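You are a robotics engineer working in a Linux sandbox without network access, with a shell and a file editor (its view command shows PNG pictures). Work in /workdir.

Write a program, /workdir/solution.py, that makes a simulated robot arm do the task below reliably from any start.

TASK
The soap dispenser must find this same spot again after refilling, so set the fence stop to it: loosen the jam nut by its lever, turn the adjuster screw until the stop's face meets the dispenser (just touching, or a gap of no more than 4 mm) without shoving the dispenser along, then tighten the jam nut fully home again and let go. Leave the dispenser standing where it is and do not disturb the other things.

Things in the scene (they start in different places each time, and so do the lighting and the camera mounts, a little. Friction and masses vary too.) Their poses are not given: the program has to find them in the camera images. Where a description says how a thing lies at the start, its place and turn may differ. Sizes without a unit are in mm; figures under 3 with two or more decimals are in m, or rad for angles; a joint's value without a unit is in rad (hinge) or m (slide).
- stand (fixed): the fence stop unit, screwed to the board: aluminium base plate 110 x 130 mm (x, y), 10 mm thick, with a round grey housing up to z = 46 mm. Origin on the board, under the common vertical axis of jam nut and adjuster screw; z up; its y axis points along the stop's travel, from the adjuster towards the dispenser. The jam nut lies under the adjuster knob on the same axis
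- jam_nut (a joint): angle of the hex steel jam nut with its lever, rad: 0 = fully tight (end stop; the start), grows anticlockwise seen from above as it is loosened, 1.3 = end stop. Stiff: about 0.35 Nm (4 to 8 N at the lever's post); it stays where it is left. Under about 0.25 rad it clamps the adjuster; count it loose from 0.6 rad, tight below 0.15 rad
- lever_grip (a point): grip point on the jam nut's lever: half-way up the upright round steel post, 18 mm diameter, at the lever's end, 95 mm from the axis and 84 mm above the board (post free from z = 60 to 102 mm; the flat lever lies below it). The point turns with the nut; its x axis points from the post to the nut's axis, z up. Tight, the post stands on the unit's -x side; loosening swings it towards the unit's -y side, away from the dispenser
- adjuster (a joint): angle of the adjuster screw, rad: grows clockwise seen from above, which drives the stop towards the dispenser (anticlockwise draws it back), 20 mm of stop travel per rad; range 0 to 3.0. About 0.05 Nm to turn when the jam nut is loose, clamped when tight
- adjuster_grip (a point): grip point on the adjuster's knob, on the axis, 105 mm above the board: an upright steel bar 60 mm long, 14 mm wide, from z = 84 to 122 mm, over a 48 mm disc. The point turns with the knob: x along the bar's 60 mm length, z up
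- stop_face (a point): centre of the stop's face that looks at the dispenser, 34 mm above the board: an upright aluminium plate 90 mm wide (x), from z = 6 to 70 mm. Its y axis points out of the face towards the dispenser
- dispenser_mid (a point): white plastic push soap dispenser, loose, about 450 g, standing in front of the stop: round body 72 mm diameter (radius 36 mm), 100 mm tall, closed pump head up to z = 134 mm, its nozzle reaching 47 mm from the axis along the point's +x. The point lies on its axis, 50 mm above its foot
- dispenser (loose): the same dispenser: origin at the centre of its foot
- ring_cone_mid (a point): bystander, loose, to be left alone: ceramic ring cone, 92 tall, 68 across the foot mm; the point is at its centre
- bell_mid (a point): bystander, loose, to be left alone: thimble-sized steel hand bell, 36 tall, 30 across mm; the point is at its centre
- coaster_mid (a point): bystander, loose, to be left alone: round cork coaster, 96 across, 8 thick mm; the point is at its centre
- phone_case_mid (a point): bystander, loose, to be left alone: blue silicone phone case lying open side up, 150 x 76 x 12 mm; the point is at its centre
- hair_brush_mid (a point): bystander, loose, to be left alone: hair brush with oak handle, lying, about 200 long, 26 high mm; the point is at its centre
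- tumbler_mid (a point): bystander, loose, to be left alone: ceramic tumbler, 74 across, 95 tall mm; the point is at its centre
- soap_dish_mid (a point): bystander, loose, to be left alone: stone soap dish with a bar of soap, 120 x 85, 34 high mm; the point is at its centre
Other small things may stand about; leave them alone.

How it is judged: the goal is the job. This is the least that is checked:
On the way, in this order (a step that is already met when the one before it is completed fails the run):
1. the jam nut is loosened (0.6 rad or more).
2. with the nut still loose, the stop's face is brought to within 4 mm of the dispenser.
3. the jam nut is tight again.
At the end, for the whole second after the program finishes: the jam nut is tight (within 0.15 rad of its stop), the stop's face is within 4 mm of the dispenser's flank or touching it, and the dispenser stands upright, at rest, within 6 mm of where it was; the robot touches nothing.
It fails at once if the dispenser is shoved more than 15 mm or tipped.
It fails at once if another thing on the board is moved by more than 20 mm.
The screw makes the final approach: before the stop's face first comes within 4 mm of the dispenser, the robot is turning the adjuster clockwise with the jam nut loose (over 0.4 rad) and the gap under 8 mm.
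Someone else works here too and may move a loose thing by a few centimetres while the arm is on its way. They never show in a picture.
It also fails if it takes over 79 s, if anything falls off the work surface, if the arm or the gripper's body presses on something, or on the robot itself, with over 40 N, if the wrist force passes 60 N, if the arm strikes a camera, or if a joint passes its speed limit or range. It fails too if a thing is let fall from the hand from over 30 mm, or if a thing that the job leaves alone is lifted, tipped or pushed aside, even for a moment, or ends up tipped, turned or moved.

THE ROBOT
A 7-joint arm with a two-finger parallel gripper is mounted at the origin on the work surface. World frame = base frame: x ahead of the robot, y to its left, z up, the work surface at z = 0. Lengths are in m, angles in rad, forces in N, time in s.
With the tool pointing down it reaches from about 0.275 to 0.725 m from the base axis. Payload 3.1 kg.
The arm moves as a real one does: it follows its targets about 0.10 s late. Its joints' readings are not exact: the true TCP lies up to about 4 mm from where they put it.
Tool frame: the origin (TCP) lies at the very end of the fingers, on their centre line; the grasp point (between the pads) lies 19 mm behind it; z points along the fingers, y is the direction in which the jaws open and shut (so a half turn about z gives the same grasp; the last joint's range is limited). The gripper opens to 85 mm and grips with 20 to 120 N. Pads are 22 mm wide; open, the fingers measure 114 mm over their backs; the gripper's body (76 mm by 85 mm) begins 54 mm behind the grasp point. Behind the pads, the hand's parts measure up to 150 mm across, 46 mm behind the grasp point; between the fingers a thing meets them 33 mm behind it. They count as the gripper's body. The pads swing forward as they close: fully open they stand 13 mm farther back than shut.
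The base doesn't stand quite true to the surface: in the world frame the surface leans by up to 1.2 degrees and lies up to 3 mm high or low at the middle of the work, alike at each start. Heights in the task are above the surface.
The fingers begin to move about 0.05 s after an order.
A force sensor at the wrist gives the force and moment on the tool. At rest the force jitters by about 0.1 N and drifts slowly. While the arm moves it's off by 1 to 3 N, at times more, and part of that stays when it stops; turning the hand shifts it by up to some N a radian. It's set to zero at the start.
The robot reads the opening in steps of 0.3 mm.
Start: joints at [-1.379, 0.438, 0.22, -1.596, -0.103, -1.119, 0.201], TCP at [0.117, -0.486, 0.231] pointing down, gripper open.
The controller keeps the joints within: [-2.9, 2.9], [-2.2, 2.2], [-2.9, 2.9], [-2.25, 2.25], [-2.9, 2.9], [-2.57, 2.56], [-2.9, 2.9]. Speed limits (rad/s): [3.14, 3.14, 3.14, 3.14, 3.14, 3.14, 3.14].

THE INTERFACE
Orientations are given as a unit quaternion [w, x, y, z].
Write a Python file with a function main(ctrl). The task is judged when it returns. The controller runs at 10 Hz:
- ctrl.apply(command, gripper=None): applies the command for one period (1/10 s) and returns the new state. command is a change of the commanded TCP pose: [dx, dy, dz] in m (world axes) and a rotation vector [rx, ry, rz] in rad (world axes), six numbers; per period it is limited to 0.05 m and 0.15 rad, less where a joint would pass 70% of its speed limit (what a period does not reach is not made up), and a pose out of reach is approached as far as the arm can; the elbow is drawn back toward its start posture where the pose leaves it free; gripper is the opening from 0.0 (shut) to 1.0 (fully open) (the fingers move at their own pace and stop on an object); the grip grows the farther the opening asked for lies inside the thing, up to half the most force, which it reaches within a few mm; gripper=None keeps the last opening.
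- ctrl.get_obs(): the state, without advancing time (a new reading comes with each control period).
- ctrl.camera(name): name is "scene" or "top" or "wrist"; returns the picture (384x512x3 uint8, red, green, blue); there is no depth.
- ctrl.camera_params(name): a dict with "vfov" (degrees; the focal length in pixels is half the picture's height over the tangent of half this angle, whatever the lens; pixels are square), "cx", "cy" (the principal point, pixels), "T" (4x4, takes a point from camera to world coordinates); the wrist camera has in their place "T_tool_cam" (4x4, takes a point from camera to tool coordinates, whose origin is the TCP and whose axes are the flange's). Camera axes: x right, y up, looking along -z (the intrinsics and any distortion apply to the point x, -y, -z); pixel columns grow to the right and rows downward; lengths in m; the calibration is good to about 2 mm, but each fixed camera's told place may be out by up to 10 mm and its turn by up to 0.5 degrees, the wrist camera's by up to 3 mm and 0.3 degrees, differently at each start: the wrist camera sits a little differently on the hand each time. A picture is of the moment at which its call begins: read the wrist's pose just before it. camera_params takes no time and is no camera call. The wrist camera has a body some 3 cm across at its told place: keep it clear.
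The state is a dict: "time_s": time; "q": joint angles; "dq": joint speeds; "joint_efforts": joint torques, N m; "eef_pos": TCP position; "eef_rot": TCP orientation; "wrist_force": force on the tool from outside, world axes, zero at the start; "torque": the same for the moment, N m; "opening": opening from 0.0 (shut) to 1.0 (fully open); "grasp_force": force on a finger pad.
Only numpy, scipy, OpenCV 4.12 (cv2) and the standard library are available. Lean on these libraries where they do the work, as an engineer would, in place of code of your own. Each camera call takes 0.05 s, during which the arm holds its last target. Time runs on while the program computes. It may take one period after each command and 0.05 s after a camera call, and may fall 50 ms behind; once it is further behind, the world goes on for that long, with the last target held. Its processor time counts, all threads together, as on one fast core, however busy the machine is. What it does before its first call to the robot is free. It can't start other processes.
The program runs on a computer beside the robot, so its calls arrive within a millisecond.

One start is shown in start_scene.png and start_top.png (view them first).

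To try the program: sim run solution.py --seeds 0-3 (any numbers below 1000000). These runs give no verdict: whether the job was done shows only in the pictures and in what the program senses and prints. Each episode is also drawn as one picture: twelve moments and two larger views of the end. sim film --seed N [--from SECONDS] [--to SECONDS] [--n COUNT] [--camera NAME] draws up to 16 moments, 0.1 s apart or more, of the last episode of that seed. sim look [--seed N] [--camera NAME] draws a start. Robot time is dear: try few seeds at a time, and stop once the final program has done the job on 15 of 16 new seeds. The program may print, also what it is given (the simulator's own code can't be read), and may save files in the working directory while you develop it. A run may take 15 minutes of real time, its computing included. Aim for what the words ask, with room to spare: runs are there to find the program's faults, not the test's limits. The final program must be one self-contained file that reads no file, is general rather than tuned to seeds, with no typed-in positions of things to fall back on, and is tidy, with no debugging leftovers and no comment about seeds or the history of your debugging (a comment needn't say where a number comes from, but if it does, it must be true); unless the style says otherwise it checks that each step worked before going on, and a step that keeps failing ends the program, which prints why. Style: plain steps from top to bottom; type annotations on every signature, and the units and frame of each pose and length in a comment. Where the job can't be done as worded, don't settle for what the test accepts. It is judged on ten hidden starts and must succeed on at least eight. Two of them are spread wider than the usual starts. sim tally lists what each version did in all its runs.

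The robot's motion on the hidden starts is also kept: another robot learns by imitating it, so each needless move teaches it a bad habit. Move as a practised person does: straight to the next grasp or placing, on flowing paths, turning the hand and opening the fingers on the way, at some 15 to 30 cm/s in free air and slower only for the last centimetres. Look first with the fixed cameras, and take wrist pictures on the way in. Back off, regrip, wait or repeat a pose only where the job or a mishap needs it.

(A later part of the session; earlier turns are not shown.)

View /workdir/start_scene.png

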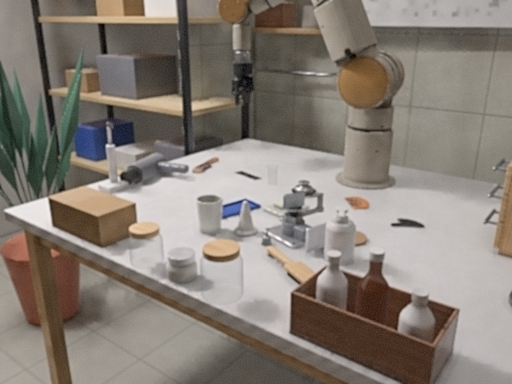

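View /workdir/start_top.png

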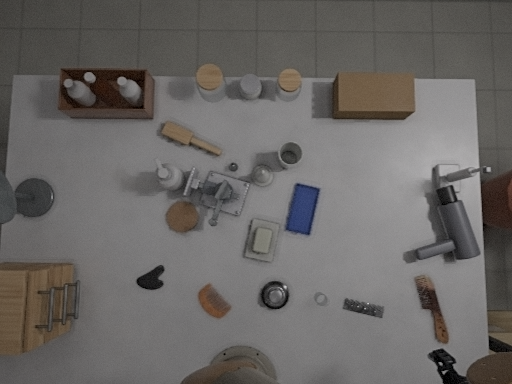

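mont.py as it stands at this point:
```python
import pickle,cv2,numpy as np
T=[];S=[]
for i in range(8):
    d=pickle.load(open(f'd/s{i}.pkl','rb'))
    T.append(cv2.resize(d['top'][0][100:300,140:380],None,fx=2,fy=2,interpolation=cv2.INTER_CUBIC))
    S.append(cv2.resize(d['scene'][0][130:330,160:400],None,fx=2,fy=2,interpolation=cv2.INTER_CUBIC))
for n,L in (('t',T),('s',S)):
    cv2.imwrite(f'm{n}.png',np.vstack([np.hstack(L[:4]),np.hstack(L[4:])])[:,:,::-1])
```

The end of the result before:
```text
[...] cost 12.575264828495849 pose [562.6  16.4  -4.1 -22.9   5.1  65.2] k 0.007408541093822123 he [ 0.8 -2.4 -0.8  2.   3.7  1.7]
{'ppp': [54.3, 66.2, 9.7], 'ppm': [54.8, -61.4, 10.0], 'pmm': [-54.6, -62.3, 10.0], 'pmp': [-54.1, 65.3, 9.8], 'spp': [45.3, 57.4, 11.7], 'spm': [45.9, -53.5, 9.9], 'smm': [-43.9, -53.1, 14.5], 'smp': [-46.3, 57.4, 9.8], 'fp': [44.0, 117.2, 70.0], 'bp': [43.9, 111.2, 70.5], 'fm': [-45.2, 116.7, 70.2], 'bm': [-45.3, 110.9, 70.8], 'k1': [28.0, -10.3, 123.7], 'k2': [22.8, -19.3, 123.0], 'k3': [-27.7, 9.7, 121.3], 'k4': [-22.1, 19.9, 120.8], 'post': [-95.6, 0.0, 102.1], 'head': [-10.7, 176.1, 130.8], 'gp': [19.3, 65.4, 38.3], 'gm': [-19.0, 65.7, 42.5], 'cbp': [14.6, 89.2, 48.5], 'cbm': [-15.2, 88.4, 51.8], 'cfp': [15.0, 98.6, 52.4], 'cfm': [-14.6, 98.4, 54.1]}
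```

```bash
cd /workdir; cat > vis.py <<'E'
"""Set a fence stop to a soap dispenser: loosen the jam nut, turn the adjuster, tighten the nut.

An edge model of the fence unit and the dispenser is found in the fixed cameras' pictures and
refined with wrist pictures taken on the way. Lengths are in m, angles in rad and forces in N
unless a comment says otherwise. Frames: "world" is the robot's base; "unit" has its origin on the
board under the screw's axis, z up and y towards the dispenser.
"""
from dataclasses import dataclass
from itertools import product
from typing import Any, Iterator, NamedTuple, Optional, Sequence

import cv2
import numpy as np
from scipy.interpolate import BSpline
from scipy.spatial.transform import Rotation

Array = np.ndarray


class StepFailed(Exception):
    """A step of the job did not work; the message says why."""


# ---------------------------------------------------------------- model of the things

# Entries of the state vector.
X, Y, Z, TILT_X, TILT_Y, YAW = range(6)  # the unit's pose, world frame (m, rad)
NUT, BAR = 6, 7  # lever from tight, knob's bar from the unit's x axis (rad, anticlockwise)
FACE = 8  # y of the stop's face, unit frame (m)
SOAP_X, SOAP_Y = 9, 10  # the dispenser's axis, unit frame (m)
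MOUNT = slice(11, 17)  # error of the wrist camera's mount, camera frame (m, rad)
SHOT = slice(17, 23)  # error of the camera's pose in one picture, camera frame (m, rad)
STATE_SIZE = 23

STAND, LEVER, KNOB, STOP, SOAP = range(5)  # rigid parts
UNIT = (STAND, LEVER, KNOB, STOP)

LEVER_RADIUS = 0.095  # m, screw's axis to the lever's post
POST_WIDTH = 0.018  # m
BAR_WIDTH = 0.014  # m
SOAP_RADIUS = 0.036  # m
LEAD = 0.020  # m of stop travel per rad of clockwise turn


class Box(NamedTuple):
    """Opposite corners in mm, in the frame of the part."""
    part: int
    low: tuple[float, float, float]
    high: tuple[float, float, float]


class Round(NamedTuple):
    """Upright cylinder or cone: axis, then radii and heights of its ends; mm, part's frame."""
    part: int
    axis: tuple[float, float]
    radii: tuple[float, float]
    heights: tuple[float, float]


BOXES = [
    Box(STAND, (-55, -65, 0), (55, 65, 10)),  # base plate
    Box(STAND, (-19, 20, 10), (19, 65, 42)),  # guide
    Box(LEVER, (-86, -8, 50), (-24, 8, 58)),  # flat lever
    Box(KNOB, (-30, -7, 84), (30, 7, 122)),  # bar
    Box(STOP, (-45, -6, 6), (45, 0, 70)),  # face plate
    Box(STOP, (-15, -28, 20), (15, -6, 50)),  # block behind it
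]
ROUNDS = [
    *[Round(STAND, axis, (4.5, 4.5), (10, 12)) for axis in product((-46, 46), (-56, 56))],  # screws
    Round(STAND, (0, 0), (30, 30), (10, 46)),  # housing
    Round(LEVER, (-95, 0), (12, 12), (50, 60)),  # post's foot
    Round(LEVER, (-95, 0), (9, 9), (60, 102)),  # post
    Round(KNOB, (0, 0), (24, 24), (76, 84)),  # disc
    Round(SOAP, (0, 0), (36, 36), (2, 88)),  # body
    Round(SOAP, (0, 0), (36, 27), (88, 100)),  # shoulder
    Round(SOAP, (0, 0), (16, 16), (100, 112)),  # collar
    Round(SOAP, (0, 0), (13, 13), (124, 134)),  # pump head
]


class Edges(NamedTuple):
    """Short pieces of the model's edges."""
    parts: Array  # (n,)
    points: Array  # (n, 3) m, each in its part's frame
    tangents: Array  # (n, 3) unit vectors, same frames


@dataclass
class View:
    """One picture and where it was taken from."""
    image: Array  # lightly smoothed colours
    usable: Array  # False at the border and where the fingers show
    intrinsics: Array  # 3x3, camera frame to homogeneous pixels
    pose: Array  # 4x4, camera to world as told (m)
    on_wrist: bool


def transform(shift: Array, turn: Array) -> Array:
    """Stack of 4x4 transforms from shifts (n, 3) in m and rotation vectors (n, 3) in rad."""
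    result = np.tile(np.eye(4), (len(shift), 1, 1))
    result[:, :3, :3] = Rotation.from_rotvec(turn).as_matrix()
    result[:, :3, 3] = shift
    return result


def unit_poses(states: Array) -> Array:
    """Unit to world (n, 4, 4), m, for states (n, STATE_SIZE)."""
    lean = transform(states[:, :3], states[:, 3:6] * (1, 1, 0))
    return lean @ transform(np.zeros((len(states), 3)), states[:, 3:6] * (0, 0, 1))


def part_poses(states: Array) -> Array:
    """Part to unit (n, 5, 4, 4), m."""
    poses = np.tile(np.eye(4), (len(states), 5, 1, 1))
    for part, angle in ((LEVER, NUT), (KNOB, BAR)):
        poses[:, part, :3, :3] = Rotation.from_rotvec(states[:, [angle]] * (0, 0, 1)).as_matrix()
    poses[:, STOP, 1, 3] = states[:, FACE]
    poses[:, SOAP, :2, 3] = states[:, [SOAP_X, SOAP_Y]]
    return poses


def unit_to_camera(states: Array, view: View) -> Array:
    """Unit to camera (n, 4, 4), m, with the camera's pose errors allowed for."""
    error = states[:, SHOT] + view.on_wrist * states[:, MOUNT]
    return transform(error[:, :3], error[:, 3:]) @ np.linalg.inv(view.pose) @ unit_poses(states)


def line_samples(start: Array, end: Array, spacing: float) -> Array:
    """Rows of point and tangent along a straight edge (mm)."""
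    length = np.linalg.norm(end - start)
    count = int(length / spacing)
    share = (np.arange(count)[:, None] + 0.5) / max(count, 1)
    return np.hstack([start + share * (end - start), np.ones_like(share) * (end - start) / length])


def box_samples(box: Box, spacing: float) -> Array:
    """Rows of point and tangent along a box's top rim and upright edges (mm, part's frame)."""
    (x0, y0, z0), (x1, y1, z1) = box.low, box.high
    top = np.array([(x0, y0, z1), (x1, y0, z1), (x1, y1, z1), (x0, y1, z1)], float)
    lines = [*zip(top, np.roll(top, 1, axis=0)), *zip(top, top - (0, 0, z1 - z0))]
    return np.vstack([line_samples(start, end, spacing) for start, end in lines])


def round_samples(solid: Round, eye: Array, spacing: float) -> Array:
    """Rows of point and tangent along the rims and the outline seen from eye (mm, part's frame)."""
    def rim(end: int, angles: Array) -> Array:
        outward = np.column_stack([np.cos(angles), np.sin(angles), np.zeros_like(angles)])
        points = (*solid.axis, solid.heights[end]) + solid.radii[end] * outward
        return np.hstack([points, outward[:, [1, 0, 2]] * (-1, 1, 0)])

    rows = [rim(end, np.arange(0, 2 * np.pi, spacing / solid.radii[end])) for end in (0, 1)]
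    taper = (solid.radii[1] - solid.radii[0]) / (solid.heights[1] - solid.heights[0])
    dx, dy = eye[:2] - solid.axis
    cosine = (solid.radii[0] + taper * (eye[2] - solid.heights[0])) / np.hypot(dx, dy)
    if abs(cosine) < 1:
        sides = np.arctan2(dy, dx) + np.array([-1, 1]) * np.arccos(cosine)
        rows += [line_samples(a[:3], b[:3], spacing) for a, b in zip(rim(0, sides), rim(1, sides))]
    return np.vstack(rows)


def hidden(points: Array, eyes: Array) -> Array:
    """Which points (5, n, 3) a solid hides from the eye (5, 3); mm, given in each part's frame."""
    skin = 0.3  # mm by which solids shrink, so that they do not hide their own near edges
    rays = eyes[:, None] - points + 1e-9
    blocked = np.zeros(points.shape[1], bool)
    for part, low, high in BOXES:
        a = (np.add(low, skin) - points[part]) / rays[part]
        b = (np.subtract(high, skin) - points[part]) / rays[part]
        blocked |= np.minimum(a, b).max(axis=1).clip(min=0) < np.maximum(a, b).min(axis=1)
    for part, axis, radii, heights in ROUNDS:
        start, ray = points[part] - (*axis, 0), rays[part]
        enter = ((heights[0] - start[:, 2]) / ray[:, 2]).clip(min=0)
        leave = (heights[1] - skin - start[:, 2]) / ray[:, 2]
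        nearest = -(start[:, :2] * ray[:, :2]).sum(axis=1) / (ray[:, :2] ** 2).sum(axis=1)
        passing = start + np.clip(nearest, enter, leave)[:, None] * ray
        radius = np.interp(passing[:, 2], heights, radii) - skin
        blocked |= (enter < leave) & (np.hypot(passing[:, 0], passing[:, 1]) < radius)
    return blocked


def visible_edges(state: Array, view: View, parts: Sequence[int]) -> Edges:
    """The edges of the given parts that face the camera and that no other solid hides."""
    spacing = 4.0 if view.on_wrist else 6.0  # mm
    poses = part_poses(state[None])[0]
    poses[:, :3, 3] *= 1000
    inverses = np.linalg.inv(poses)
    eye = np.linalg.inv(unit_to_camera(state[None], view)[0])[:, 3] * (1000, 1000, 1000, 1)
    eyes = (inverses @ eye)[:, :3]
    pieces = [(b.part, box_samples(b, spacing)) for b in BOXES if b.part in parts]
    pieces += [(r.part, round_samples(r, eyes[r.part], spacing)) for r in ROUNDS if r.part in parts]
    owners = np.concatenate([np.full(len(rows), part) for part, rows in pieces])
    rows = np.vstack([rows for _, rows in pieces])
    in_unit = np.einsum("nij,nj->ni", poses[owners], np.c_[rows[:, :3], np.ones(len(rows))])
    shown = ~hidden((in_unit @ inverses.transpose(0, 2, 1))[..., :3], eyes)
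    return Edges(owners[shown], rows[shown, :3] / 1000, rows[shown, 3:])


def project(states: Array, view: View, edges: Edges) -> tuple[Array, Array]:
    """Pixels and unit normals, both (2, states, edges), of the edges in the picture."""
    cameras = view.intrinsics @ unit_to_camera(states, view)[:, None, :3] @ part_poses(states)
    points = np.empty((3, len(states), len(edges.parts)), np.float32)
    tangents = np.empty_like(points)
    for part in np.unique(edges.parts):
        own, camera = edges.parts == part, cameras[:, part].transpose(1, 0, 2)
        points[..., own] = camera[..., :3] @ edges.points[own].T + camera[..., 3:]
        tangents[..., own] = camera[..., :3] @ edges.tangents[own].T
    pixels = points[:2] / points[2]
    du, dv = tangents[:2] - pixels * tangents[2]
    return pixels, np.stack([-dv, du]) / np.sqrt(du * du + dv * dv + 1e-12)


# ---------------------------------------------------------------- finding the model in pictures

def make_view(picture: Array, params: dict[str, Any], tool_pose: Array) -> View:
    """Prepare a picture for fitting; tool_pose is tool to world (4x4, m) at its moment."""
    height, width = picture.shape[:2]
    focal = height / 2 / np.tan(np.radians(params["vfov"]) / 2)
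    intrinsics = np.array([[focal, 0, -params["cx"]], [0, -focal, -params["cy"]], [0, 0, -1]])
    image = cv2.GaussianBlur(picture.astype(np.float32), (0, 0), 0.7)
    usable = np.pad(np.ones((height - 8, width - 8), bool), 4)
    on_wrist = "T_tool_cam" in params
    if on_wrist:  # the black fingers reach up into the lower part of the picture
        black = image[..., 1] < 0.25 * np.median(image[::8, ::8, 1])
        black[:int(0.62 * height)] = False
        usable &= cv2.dilate(black.astype(np.uint8), np.ones((29, 29), np.uint8)) == 0
    pose = tool_pose @ params["T_tool_cam"] if on_wrist else np.array(params["T"])
    return View(image, usable, intrinsics, pose, on_wrist)


def direction_field(view: View, blur: float) -> Array:
    """Edge direction at each pixel as (cos, sin) of twice its angle; faint edges count too."""
    grey = cv2.cvtColor(view.image, cv2.COLOR_RGB2GRAY)
    gx, gy = (cv2.Sobel(grey, cv2.CV_32F, dx, 1 - dx, scale=1 / 8) for dx in (1, 0))
    weight = view.usable / (gx * gx + gy * gy + 2.0 ** 2)
    field = cv2.merge([(gx * gx - gy * gy) * weight, 2 * gx * gy * weight])
    return cv2.GaussianBlur(field, (0, 0), blur)


def agreement(states: Array, view: View, edges: Edges, blur: float) -> Array:
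    """For each state, the summed match (-1 to 1 a piece) of the edges with the picture's."""
    (u, v), (nx, ny) = project(states, view, edges)
    found = cv2.remap(direction_field(view, blur), u, v, cv2.INTER_LINEAR)
    return (found[..., 0] * (nx * nx - ny * ny) + found[..., 1] * 2 * nx * ny).sum(axis=1)


def steps(reach: float, step: float) -> Array:
    """Offsets from -reach to reach."""
    return np.linspace(-reach, reach, 2 * round(reach / step) + 1)


def search(state: Array, views: Sequence[View], parts: Sequence[int],
           offsets: dict[int, Array]) -> tuple[Array, float]:
    """Try a grid of offsets on some of the state's entries; give the best state and its score."""
    grid = np.stack(np.meshgrid(*offsets.values()), axis=-1).reshape(-1, len(offsets))
    states = np.tile(state, (len(grid), 1))
    states[:, list(offsets)] += grid
    scores = sum(agreement(states, view, visible_edges(state, view, parts),
                           1.5 if view.on_wrist else 0.7) for view in views)
    return states[np.argmax(scores)], float(np.max(scores))


def edge_offsets(view: View, pixels: Array, normals: Array, reach: float) -> tuple[Array, Array]:
    """Distance (pixels) along each normal to the likeliest edge within reach, and its weight."""
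    across = np.arange(-reach - 1, reach + 1.1, 0.5, dtype=np.float32)
    (u, v), (nx, ny) = pixels[..., None], normals[..., None]
    profile = sum(cv2.remap(view.image, u + across * nx - along * ny, v + across * ny + along * nx,
                            cv2.INTER_LINEAR, borderMode=cv2.BORDER_REPLICATE)
                  for along in (-1.5, 0.0, 1.5)) / 3
    slope = np.sqrt(((profile[:, 2:] - profile[:, :-2]) ** 2).mean(axis=2))
    before, here, after = slope[:, :-2], slope[:, 1:-1], slope[:, 2:]
    peaks = here * ((here > before) & (here >= after))
    best = np.argmax(np.sqrt(peaks) * np.exp(-(across[2:-2] / reach) ** 2), axis=1)
    before, here, after, peak = (a[np.arange(len(best)), best] for a in (before, here, after, peaks))
    fraction = 0.25 * (after - before) / np.maximum(2 * here - before - after, 1e-3)
    usable = cv2.remap(view.usable.view(np.uint8), u, v, cv2.INTER_NEAREST)[:, 0]
    return across[2:-2][best] + fraction.clip(-0.5, 0.5), usable * peak ** 2 / (peak ** 2 + 3.0 ** 2)


class Scene:
    """What is known of the things: the state vector and its covariance."""

    def __init__(self, state: Array) -> None:
        self.state = state
        self.covariance = np.diag(np.square(
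            [0.015, 0.015, 0.004, 0.012, 0.012, 0.08, 0.005, 0.2, 0.01, 0.01, 0.01]
            + [0.002] * 3 + [0.004] * 3 + [1.0] * 6))

    def reset(self, index: int, value: float, sigma: float) -> None:
        """Replace what is known of one entry of the state."""
        self.state[index] = value
        self.covariance[index, :] = self.covariance[:, index] = 0
        self.covariance[index, index] = sigma ** 2

    def refine(self, view: View, parts: Sequence[int]) -> None:
        """Fit the parts' edges to one picture: an iterated Kalman update with robust weights."""
        shift, turn = (0.001, 0.003) if view.on_wrist else (0.006, 0.005)  # m, rad
        for index, sigma in zip(range(STATE_SIZE)[SHOT], [shift] * 3 + [turn] * 3):
            self.reset(index, 0.0, sigma)
        prior = np.linalg.inv(self.covariance)
        state, nudge = self.state.copy(), 1e-4
        edges = visible_edges(state, view, parts)
        for reach in (6.0, 4.0, 3.0, 2.0, 2.0, 2.0):  # pixels
            trials = np.vstack([state, state + nudge * np.eye(STATE_SIZE)])
            pixels, normals = project(trials, view, edges)
            jacobian = ((pixels[:, 1:] - pixels[:, :1]) * normals[:, :1]).sum(axis=0) / nudge
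            offsets, weights = edge_offsets(view, pixels[:, 0], normals[:, 0], reach)
            weighted = jacobian.astype(float) * weights / (1 + (3 * offsets / reach) ** 2)
            information = prior + weighted @ jacobian.T
            state += np.linalg.solve(information, weighted @ offsets - prior @ (state - self.state))
        self.state, self.covariance = state, np.linalg.inv(information)

    def support(self, view: View, parts: Sequence[int]) -> float:
        """Mean match of the parts' edges with the picture last fitted: 0 by chance, 1 at best."""
        edges = visible_edges(self.state, view, parts)
        (u, v), _ = project(self.state[None], view, edges)
        in_picture = cv2.remap(view.usable.view(np.uint8), u, v, cv2.INTER_NEAREST).sum()
        return float(agreement(self.state[None], view, edges, 0.5)[0] / max(in_picture, 30))

    def to_world(self, x: float, y: float, z: float) -> Array:
        """A point of the unit frame in the world frame (m)."""
        return unit_poses(self.state[None])[0, :3] @ (x, y, z, 1)

    def post(self, nut: float, height: float) -> Array:
        """World point (m) on the axis of the lever's post at a nut angle, height above the board."""
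        return self.to_world(-LEVER_RADIUS * np.cos(nut), -LEVER_RADIUS * np.sin(nut), height)

    def gap(self) -> float:
        """From the stop's face to the dispenser's flank (m)."""
        return float(self.state[SOAP_Y] - SOAP_RADIUS - self.state[FACE])


def unit_candidates(top: View, count: int) -> list[Array]:
    """The likeliest states of the unit: its outline is slid over the top picture at every turn."""
    def on_board(pixel: Array) -> Array:
        ray = top.pose[:3, :3] @ np.linalg.solve(top.intrinsics, (*pixel, 1))
        return (top.pose[:3, 3] + ray * (0.02 - top.pose[2, 3]) / ray[2])[:2]

    field = direction_field(top, 1.0)[::2, ::2].copy()  # half size
    middle, half = np.array(field.shape[1::-1]), 22  # the full picture's middle; template radius
    states = np.zeros((60, STATE_SIZE))
    states[:, [X, Y]] = on_board(middle)
    states[:, YAW] = np.linspace(-np.pi, np.pi, len(states), endpoint=False)
    states[:, [FACE, SOAP_Y]] = 1.0  # not found yet: kept where they hide nothing
    pixels, normals = project(states, top, visible_edges(states[0], top, (STAND, LEVER)))
    found = []
    for state, (u, v), (nx, ny) in zip(states, pixels.swapaxes(0, 1), normals.swapaxes(0, 1)):
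        bins = np.arange(-2 * half - 1, 2 * half + 2, 2)
        template = cv2.merge([np.histogram2d(v - middle[1], u - middle[0], bins, weights=w)[0]
                              for w in (nx * nx - ny * ny, 2 * nx * ny)]).astype(np.float32)
        _, score, _, corner = cv2.minMaxLoc(cv2.matchTemplate(field, template, cv2.TM_CCORR))
        state[[X, Y]] = on_board(2 * np.add(corner, half))
        found.append((score, state))
    return [state for _, state in sorted(found, key=lambda item: -item[0])[:count]]


def find_things(top: View, side: View) -> Scene:
    """Locate the unit, its stop and knob and the dispenser with the two fixed cameras."""
    nearby = {X: steps(0.006, 0.003), Y: steps(0.006, 0.003), YAW: steps(0.05, 0.05)}
    state, _ = max((search(guess, [top], (STAND, LEVER), nearby)
                    for guess in unit_candidates(top, 8)), key=lambda item: item[1])
    scene = Scene(state)
    scene.refine(top, (STAND, LEVER))
    scene.state[FACE] = 0.13
    scene.state, _ = search(scene.state, [top], (STOP,), {FACE: steps(0.04, 0.001)})
    scene.state, _ = search(scene.state, [top], (KNOB,), {BAR: steps(np.pi / 2, 0.05)})
    scene.state[SOAP_Y] = scene.state[FACE] + SOAP_RADIUS + 0.03
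    scene.state, _ = search(scene.state, [top], (SOAP,), {SOAP_X: steps(0.04, 0.002), SOAP_Y: steps(0.034, 0.002)})
    scene.refine(top, (*UNIT, SOAP))
    return scene
E
cat > tools.py <<'E'
import pickle,time,numpy as np,cv2
import vis
from vis import *
np.set_printoptions(precision=1,suppress=True,linewidth=200)
def tp(o):
    T=np.eye(4);T[:3,:3]=Rotation.from_quat(o['eef_rot'],scalar_first=True).as_matrix();T[:3,3]=o['eef_pos'];return T
def draw(state,view,k=2,crop=None):
    im=cv2.resize(np.clip((view.image-20)*1.4,0,255).astype(np.uint8),None,fx=k,fy=k,interpolation=cv2.INTER_CUBIC)[:,:,::-1].copy()
    e=visible_edges(state,view,range(5));(u,v),_=project(state[None],view,e)
    for a,b,p in zip(u[0],v[0],e.parts): cv2.circle(im,(int(((a+.5)*k-.5)*16),int(((b+.5)*k-.5)*16)),18,[(0,0,255),(0,255,0),(255,255,0),(0,255,255),(255,0,0)][p],-1,cv2.LINE_AA,4)
    if crop:
        x=int((u.min()+u.max())/2*k)-crop[0]//2;y=int((v.min()+v.max())/2*k)-crop[1]//2
        x=np.clip(x,0,im.shape[1]-crop[0]);y=np.clip(y,0,im.shape[0]-crop[1]);im=im[y:y+crop[1],x:x+crop[0]]
    return im
def mont(L,n,f='m.png'):
    L=L+[np.zeros_like(L[0])]*(-len(L)%n);cv2.imwrite(f,np.vstack([np.hstack(L[i:i+n]) for i in range(0,len(L),n)]))
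def start(i):
    d=pickle.load(open(f'd/s{i}.pkl','rb'));return make_view(*d['top'],None),make_view(*d['scene'],None)
E
cat > t1.py <<'E'
from tools import *
cv2.setNumThreads(1)
L=[]
for i in range(8):
    top,side=start(i);t=time.process_time();s=find_things(top,side);print(i,round(time.process_time()-t,2),s.state[:11]*1e3,'F0',round(s.state[FACE]*1e3+20*s.state[BAR],1),'gap',round(s.gap()*1e3,1),[round(s.support(top,[p]),2) for p in range(5)])
    L.append(draw(s.state,top,4,(480,400)))
    if i==3:s3=s
mont(L,4)
s=s3;L=[]
for j,(o,im,p) in enumerate(pickle.load(open('d/w3.pkl','rb'))):
    t=time.process_time();v=make_view(im,p,tp(o))
    if j==0: s.state[SHOT]=0;s.state,_=search(s.state,[v],UNIT,{X:steps(.024,.003),Y:steps(.024,.003)})
    for k in (FACE,SOAP_X,SOAP_Y): s.reset(k,s.state[k],.01)
    s.refine(v,range(5));print(round(time.process_time()-t,3),s.state*1e3,round(s.gap()*1e3,1),[round(s.support(v,[p]),2) for p in range(5)]);L.append(draw(s.state,v,2.5,(950,700)))
mont([L[i] for i in (1,2,5,6)],2,'m2.png')
E
OPENBLAS_NUM_THREADS=1 python3 t1.py
```

View /workdir/m.png

View /workdir/m2.png

```text
0 0.24 [ 527.6  -37.3   -4.     0.6   -2.9 -373.    -1.5 -348.7  113.9   12.5  179.1] F0 107.0 gap 29.2 [0.25, 0.37, 0.24, 0.33, 0.29]
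1 0.22 [ 561.     7.7    3.1  -16.9  -13.6  344.7   -0.3 -379.5  113.    -6.5  174.6] F0 105.4 gap 25.6 [0.35, 0.55, 0.33, 0.39, 0.42]
2 0.21 [ 523.7   41.3    3.8   -5.8   -3.3 -323.8   -1.6 -118.   112.1    1.   175.8] F0 109.7 gap 27.7 [0.37, 0.39, 0.22, 0.22, 0.4]
3 0.22 [ 561.8    7.9    3.9  -13.8   -4.6   55.5   -0.5 -518.5  115.3  -11.7  170.8] F0 104.9 gap 19.5 [0.44, 0.21, 0.38, 0.29, 0.36]
4 0.23 [ 525.1   58.1   -1.1  -17.8    1.6 -284.6    0.2 -689.4  119.6   -4.6  173.4] F0 105.8 gap 17.8 [0.3, 0.27, 0.47, 0.3, 0.5]
5 0.22 [ 615.3   15.6    0.5   -8.4   12.9 -183.7   -0.2  -88.1  107.9  -13.4  172.1] F0 106.1 gap 28.3 [0.44, 0.44, 0.33, 0.33, 0.33]
6 0.22 [ 514.2  -95.7    0.9  -15.3    4.9  -99.3    0.4 -623.1  141.9    9.1  181.8] F0 129.5 gap 3.9 [0.34, 0.28, 0.29, 0.13, 0.49]
7 0.22 [ 555.6  126.6   -3.9    2.3   -6.2 -216.     1.6 -537.4  115.4   -5.4  177.7] F0 104.7 gap 26.3 [0.39, 0.18, 0.41, 0.39, 0.34]
0.022 [ 562.3   18.2    0.9  -17.4   -0.6   64.4   -7.5 -542.8  116.1  -10.2  173.2   -0.3    0.6   -1.    -1.6   -2.5    2.5   -0.1    0.2   -0.2   -0.9   -1.4    1.4] 21.1 [0.49, 0.69, 0.4, 0.72, 0.5]
0.013 [ 561.9   17.8    0.5  -17.9   -0.8   66.5  -10.5 -541.9  116.4  -10.4  173.3   -0.3    0.6   -1.1   -1.    -2.4    2.7    0.1   -0.2   -0.6    0.6   -0.7    1.1] 20.9 [0.51, 0.73, 0.48, 0.67, 0.49]
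0.013 [ 561.9   16.8   -0.3  -19.1   -1.2   67.6  -10.5 -540.6  116.6  -10.6  173.8   -0.2    0.7   -1.4   -1.7   -0.1    3.3    0.6    0.2   -1.8   -0.6    1.5    2.2] 21.2 [0.54, 0.61, 0.52, 0.74, 0.48]
0.012 [ 561.9   16.7   -0.3  -19.3   -1.5   67.8  -10.1 -540.5  117.   -10.2  177.8   -0.2    0.7   -1.4   -1.5    0.1    3.4    0.2   -0.     0.     0.9   -0.3    1.1] 24.7 [0.56, 0.64, 0.44, 0.69, 0.62]
0.012 [ 562.7   15.9   -0.4  -18.7    1.2   67.7   -9.8 -540.4  115.9  -10.5  179.1   -1.    -0.8   -2.     1.3   -0.3    3.5    0.1    0.1   -1.2    2.3    0.2    0.7] 27.3 [0.55, 0.41, 0.7, 0.76, 0.14]
0.013 [ 562.6   16.3   -0.4  -17.5    2.7   67.7   -9.  -539.3  115.7  -15.2  176.2   -1.    -1.2   -2.2    2.9   -1.1    3.     0.4    0.    -0.2    2.6    0.2    0.4] 24.5 [0.59, 0.53, 0.5, 0.75, 0.06]
0.013 [ 562.6   16.7   -0.6  -17.3    1.8   67.4   -8.9 -540.4  115.9  -15.2  175.1   -0.7   -1.1   -2.2    2.1   -1.1    2.9    0.4    0.5   -0.6   -0.8   -0.5   -1.9] 23.2 [0.56, 0.46, 0.56, 0.58, 0.22]
0.012 [ 562.6   16.8   -0.6  -16.8    2.4   67.1   -8.7 -541.   115.9  -15.1  173.3   -0.8   -1.2   -2.3    2.6   -1.7    2.7   -0.1   -0.3   -0.2    1.8   -0.6   -1.7] 21.4 [0.49, 0.49, 0.46, 0.63, 0.38]
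0.012 [ 562.6   16.8   -0.6  -16.6    2.5   67.    -8.5 -540.6  116.5  -12.7  172.    -0.8   -1.2   -2.3    2.4   -1.8    2.7    0.1   -0.    -0.1   -0.6   -0.2   -0.7] 19.5 [0.46, 0.6, 0.44, 0.7, 0.34]
```

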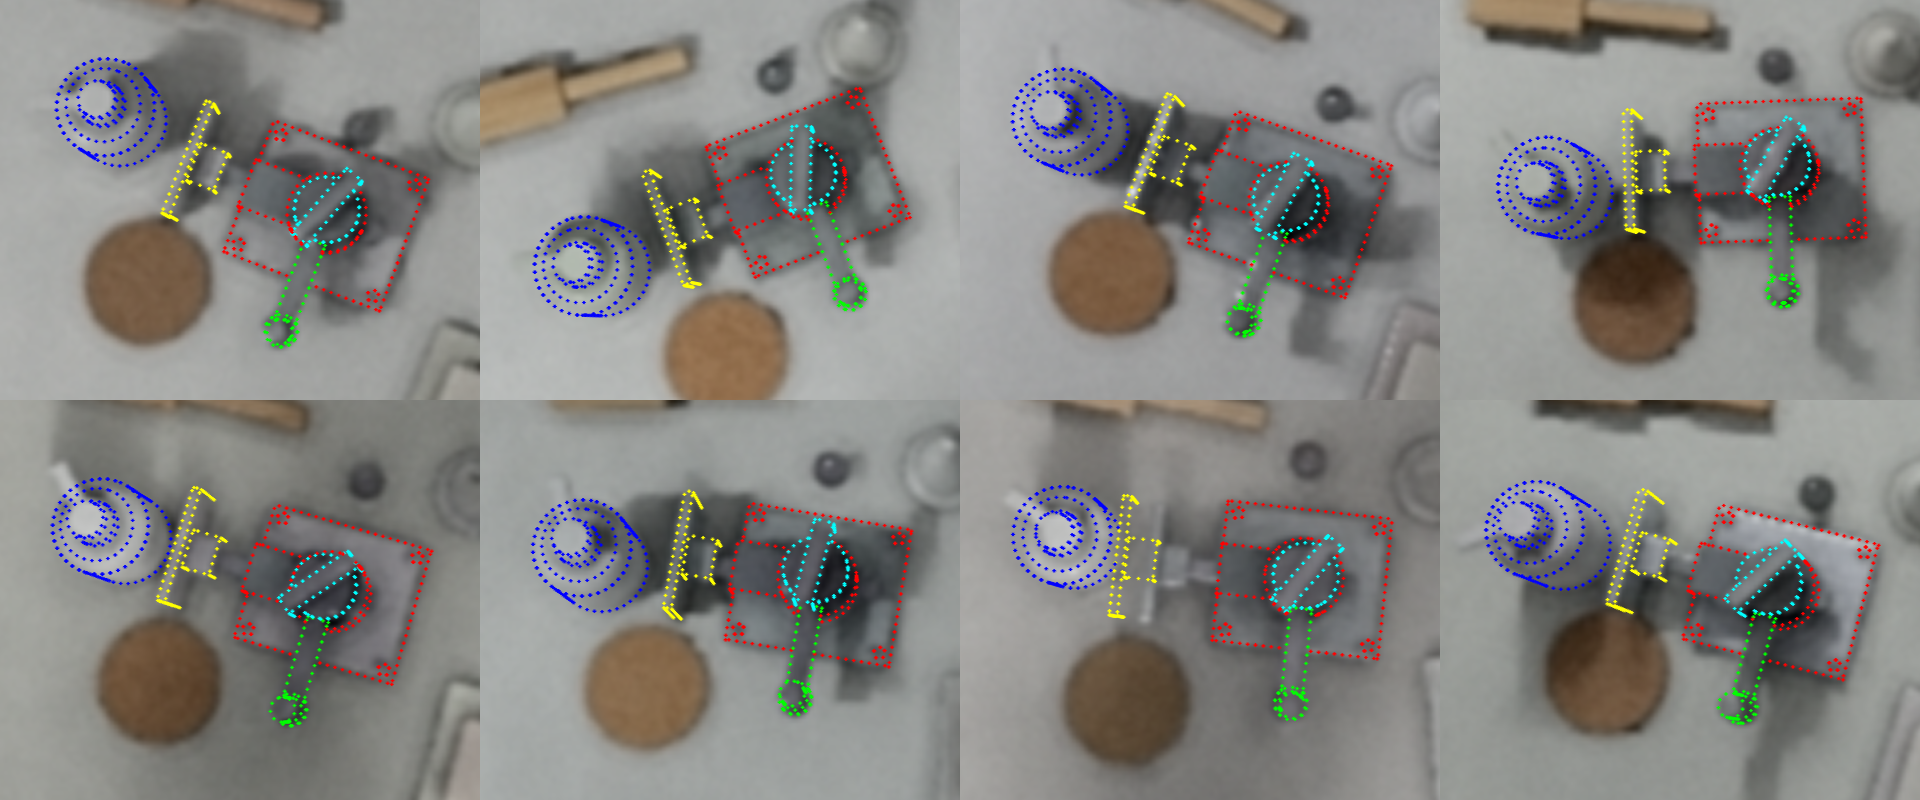

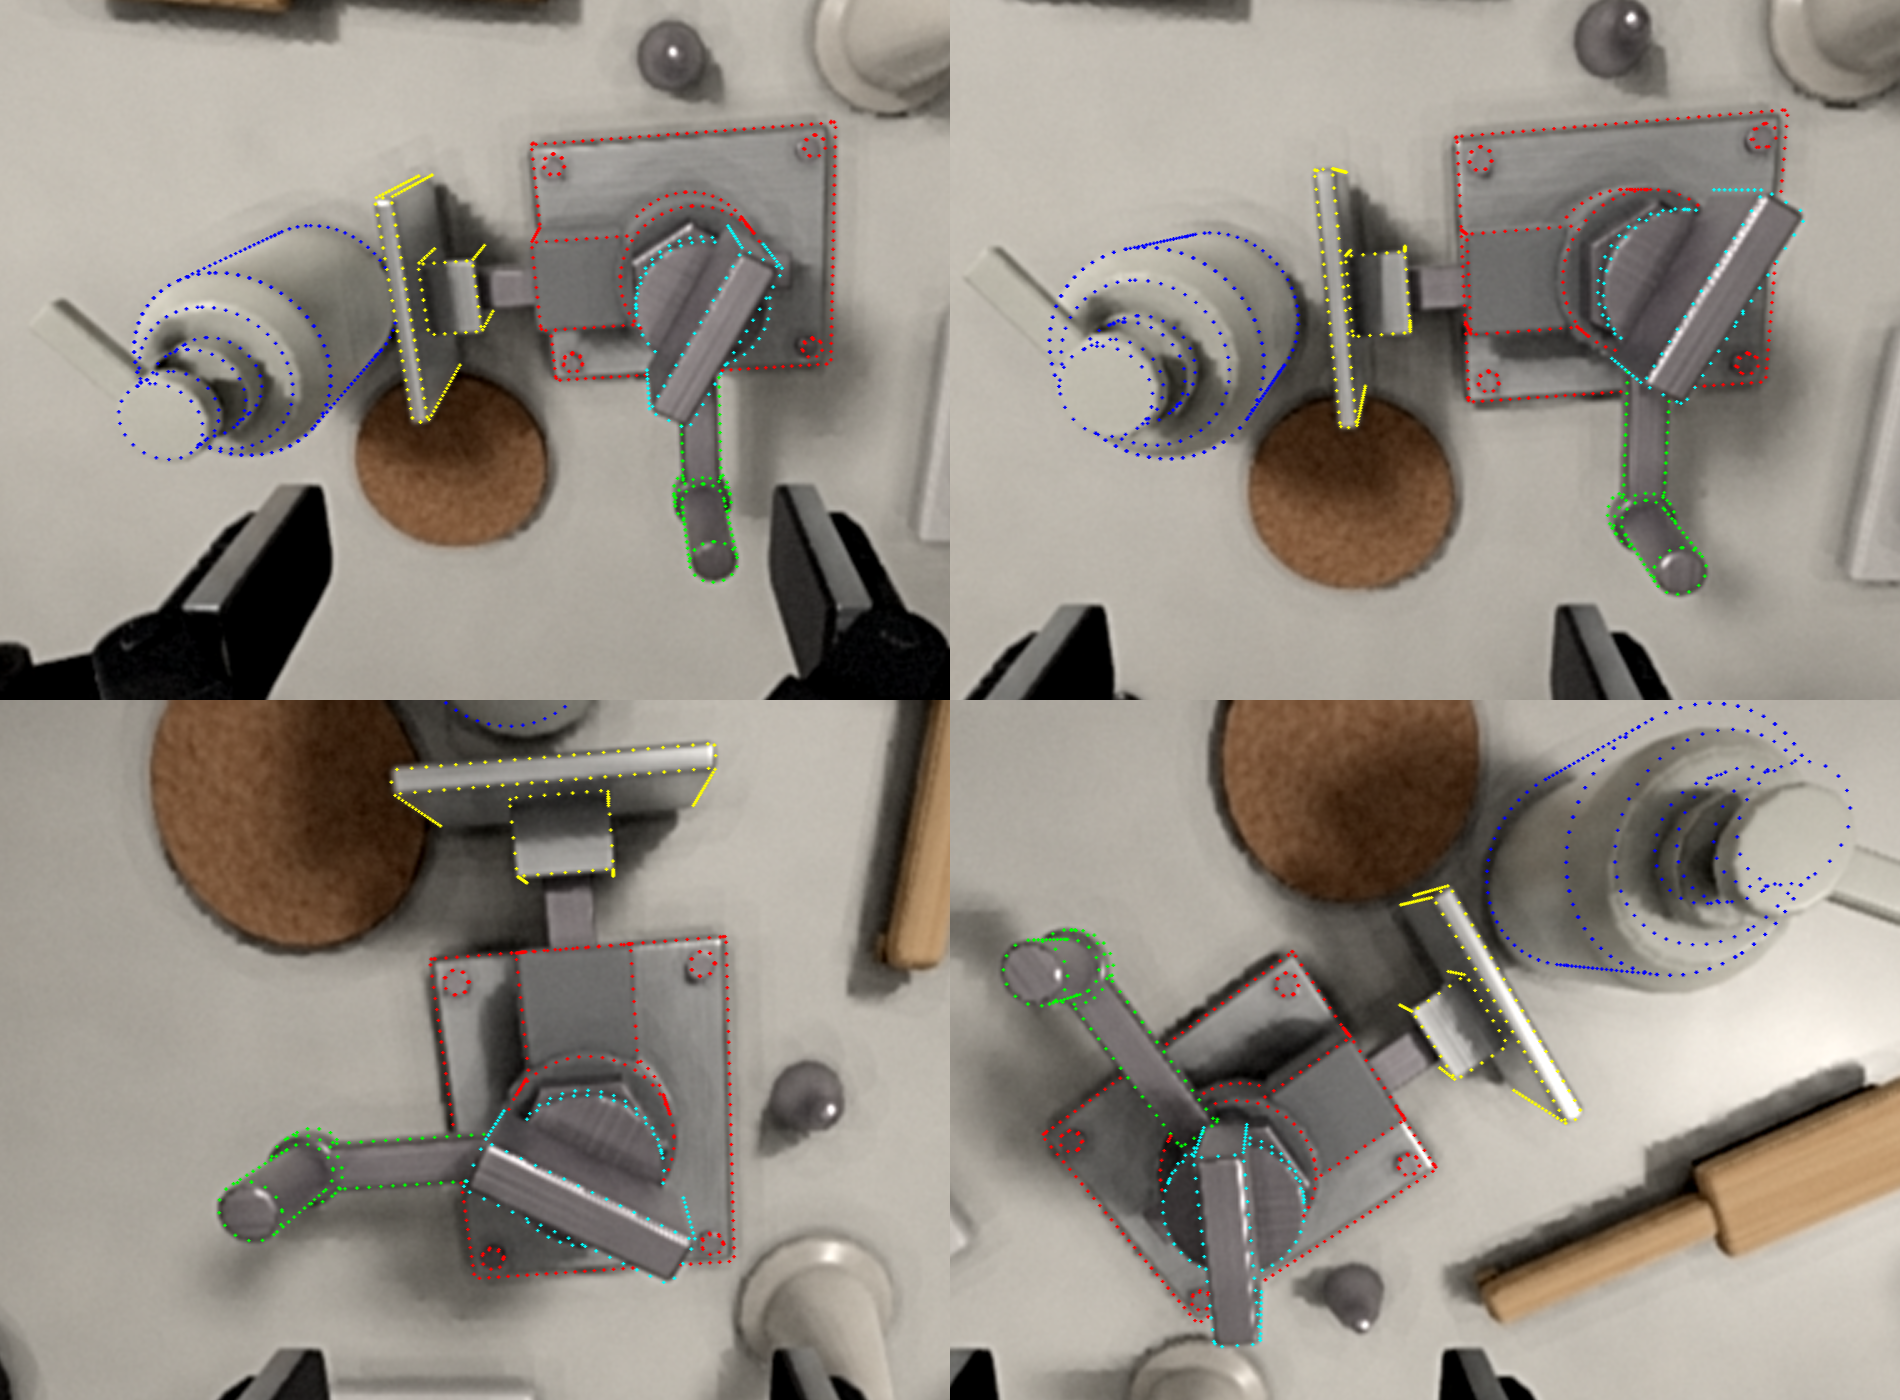

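```bash
cd /workdir; cat > t2.py <<'E'
from tools import *
vis.BOXES[5]=Box(STOP,(-15,-28,22),(15,-6,46))
s=find_things(*start(3));V=[]
W=pickle.load(open('d/w3.pkl','rb'))
for rep in range(2):
  V=[]
  for j,(o,im,p) in enumerate(W):
    v=make_view(im,p,tp(o))
    if j==0 and rep==0: s.state[SHOT]=0;s.state,_=search(s.state,[v],UNIT,{X:steps(.024,.003),Y:steps(.024,.003)})
    s.refine(v,UNIT);V.append((s.state.copy(),v,direction_field(v,.5)))
pickle.dump(V,open('d/V3.pkl','wb'))
def ringmap(cx,cy,rs,zs):
    a=np.linspace(0,2*np.pi,60,endpoint=False);r,z,A=np.meshgrid(rs,zs,a)
    P=np.stack([r*np.cos(A),r*np.sin(A),z],-1).reshape(-1,3)/1e3;T=np.stack([-np.sin(A),np.cos(A),0*A],-1).reshape(-1,3)
    e=Edges(np.full(len(P),SOAP),P,T);tot=0
    for st,v,F in V:
        st=st.copy();st[[SOAP_X,SOAP_Y]]=cx/1e3,cy/1e3
        (u,w),(nx,ny)=[q.reshape(2,-1,60) for q in project(st[None],v,e)]
        f=cv2.remap(F,u,w,cv2.INTER_LINEAR);tot=tot+np.maximum(f[...,0]*(nx*nx-ny*ny)+f[...,1]*2*nx*ny,0).__pow__(2).mean(1)
    return tot.reshape(len(zs),len(rs))
best=[]
for cx in np.arange(-13,-8,.5):
  for cy in np.arange(172,178,.5):
    m=ringmap(cx,cy,np.arange(11,16,.5),np.arange(128,138,1.));best.append((m.max(),cx,cy,np.unravel_index(m.argmax(),m.shape)))
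best.sort(reverse=True);print(best[:4]);_,cx,cy,_=best[0]
m=ringmap(cx,cy,np.arange(2,44,.5),np.arange(-6,144,1.))
im=cv2.applyColorMap(cv2.resize((m/m.max()*255).astype(np.uint8)[::-1],None,fx=8,fy=8,interpolation=cv2.INTER_CUBIC),cv2.COLORMAP_JET)
for r in range(5,44,5): x=int((r-2)*16+4);cv2.line(im,(x,0),(x,1200),(255,255,255));cv2.putText(im,str(r),(x,15),0,.5,(255,255,255))
for z in range(0,141,10): y=int((143-z)*8+4);cv2.line(im,(0,y),(700,y),(255,255,255));cv2.putText(im,str(z),(0,y),0,.5,(255,255,255))
L=[]
for j in (0,1,2,4,6,7,8):
    st,v,_=V[j];st[[SOAP_X,SOAP_Y]]=cx/1e3,cy/1e3
    (u,w),_=project(st[None],v,Edges(np.array([SOAP]),np.array([[0,0,.08]]),np.ones((1,3))))
    c=cv2.getRectSubPix(W[j][1],(160,160),(float(u[0,0]),float(w[0,0]))).astype(float);L.append(cv2.resize(np.clip((c-np.median(c))*3+140,0,255).astype(np.uint8),None,fx=4,fy=4,interpolation=cv2.INTER_CUBIC)[:,:,::-1])
mont(L[1:],3,'m2.png');cv2.imwrite('m.png',im)
E
OPENBLAS_NUM_THREADS=1 python3 t2.py
```

View /workdir/m.png

View /workdir/m2.png

```text
[(np.float32(3.1794567), np.float64(-9.5), np.float64(173.5), (np.int64(5), np.int64(5))), (np.float32(3.1655605), np.float64(-9.5), np.float64(174.0), (np.int64(4), np.int64(6))), (np.float32(3.0247216), np.float64(-9.5), np.float64(174.5), (np.int64(3), np.int64(6))), (np.float32(3.0204227), np.float64(-9.0), np.float64(173.5), (np.int64(5), np.int64(6)))]
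```

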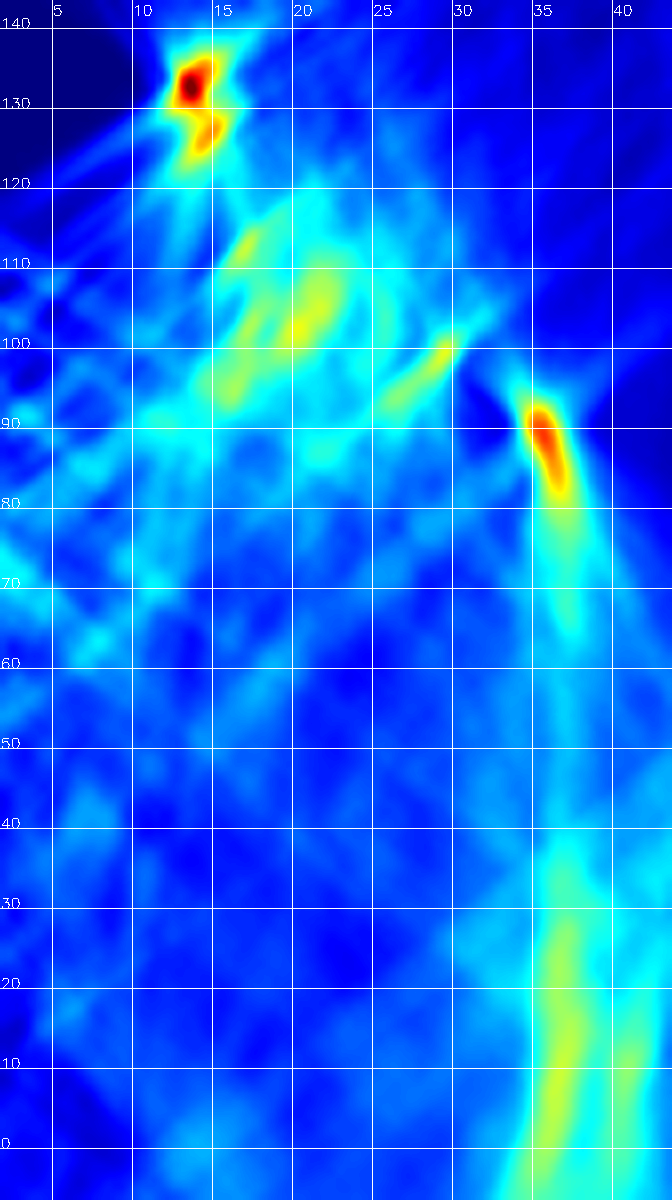

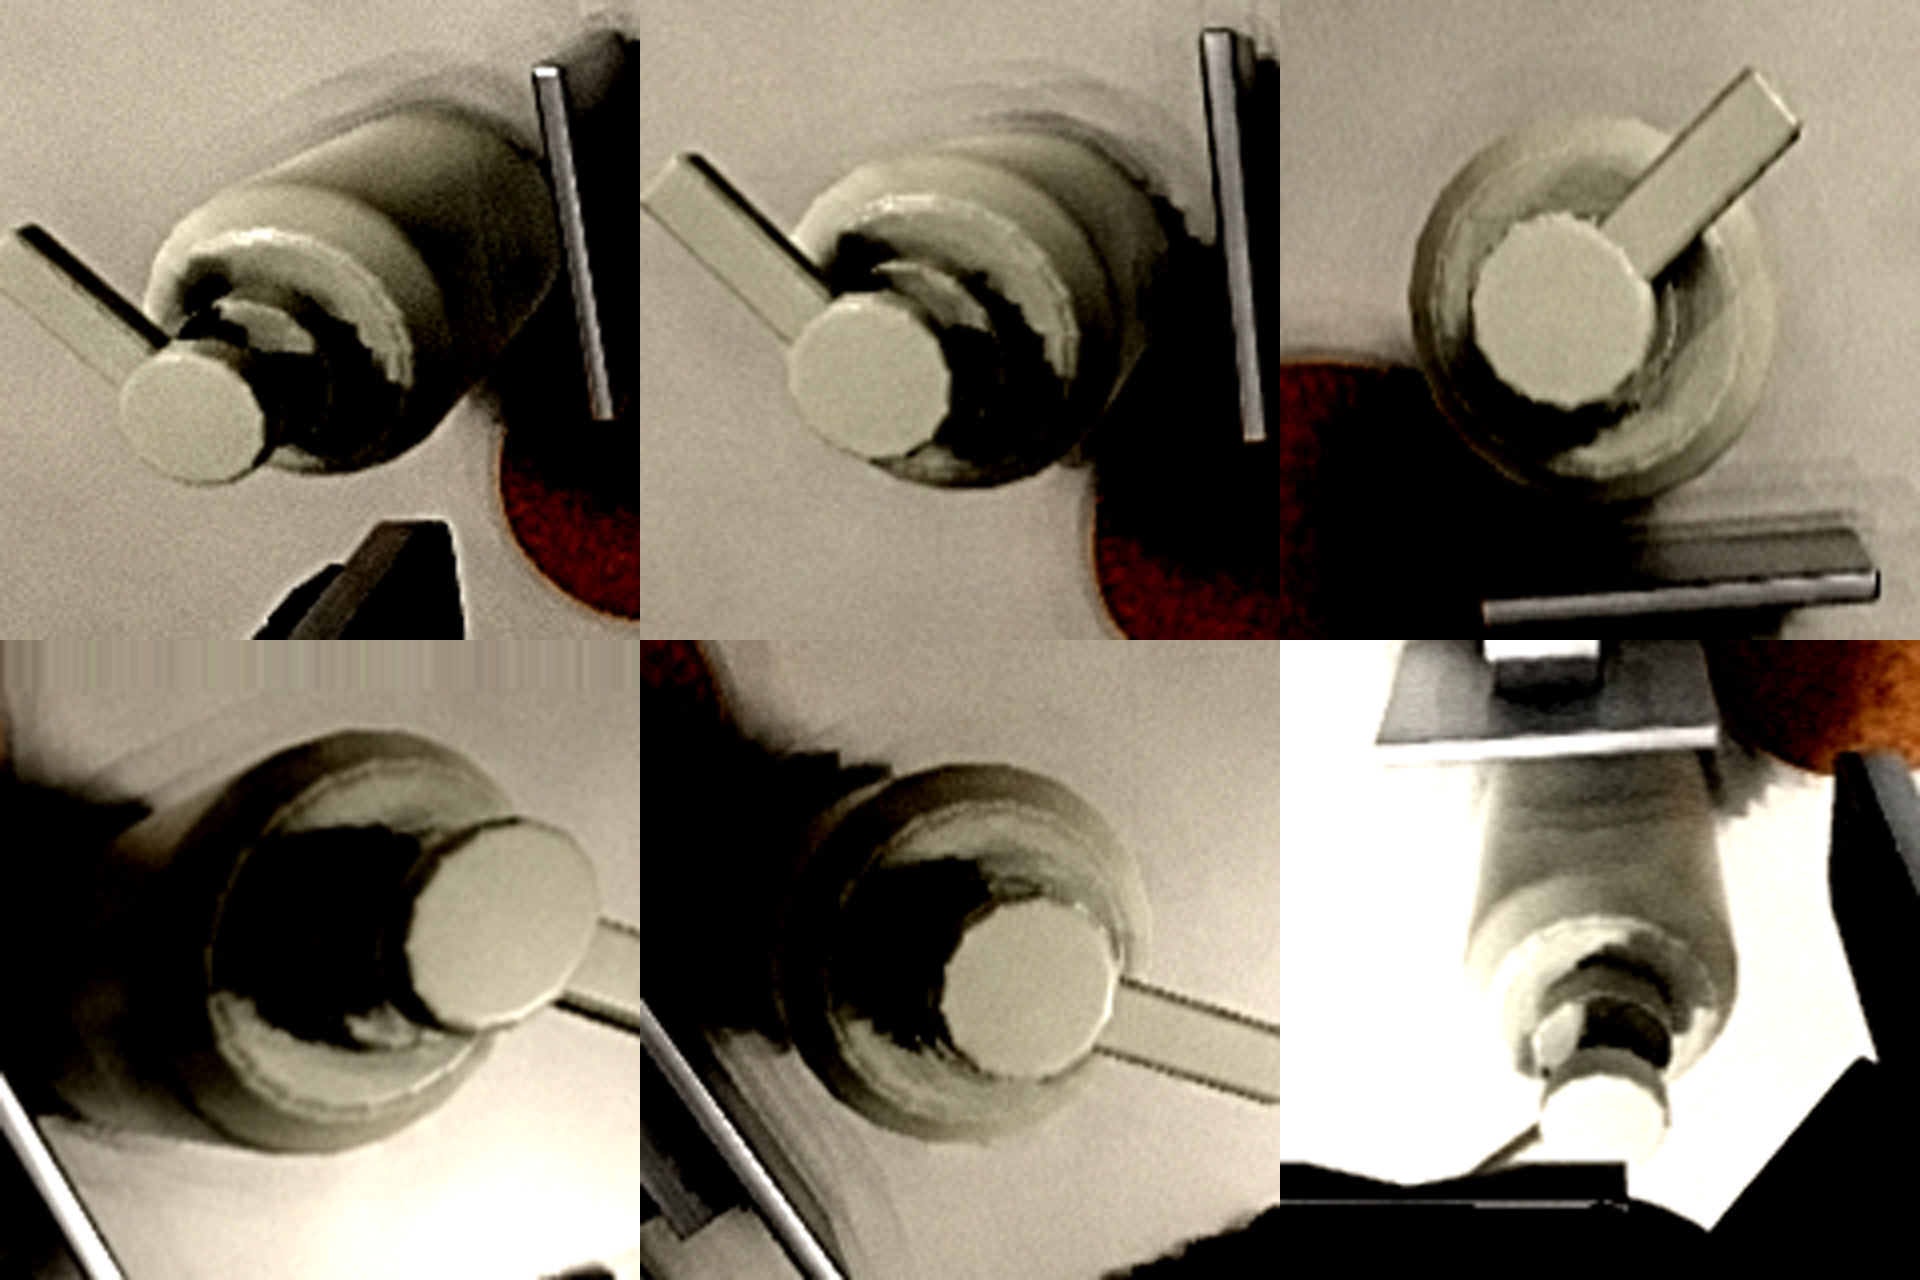

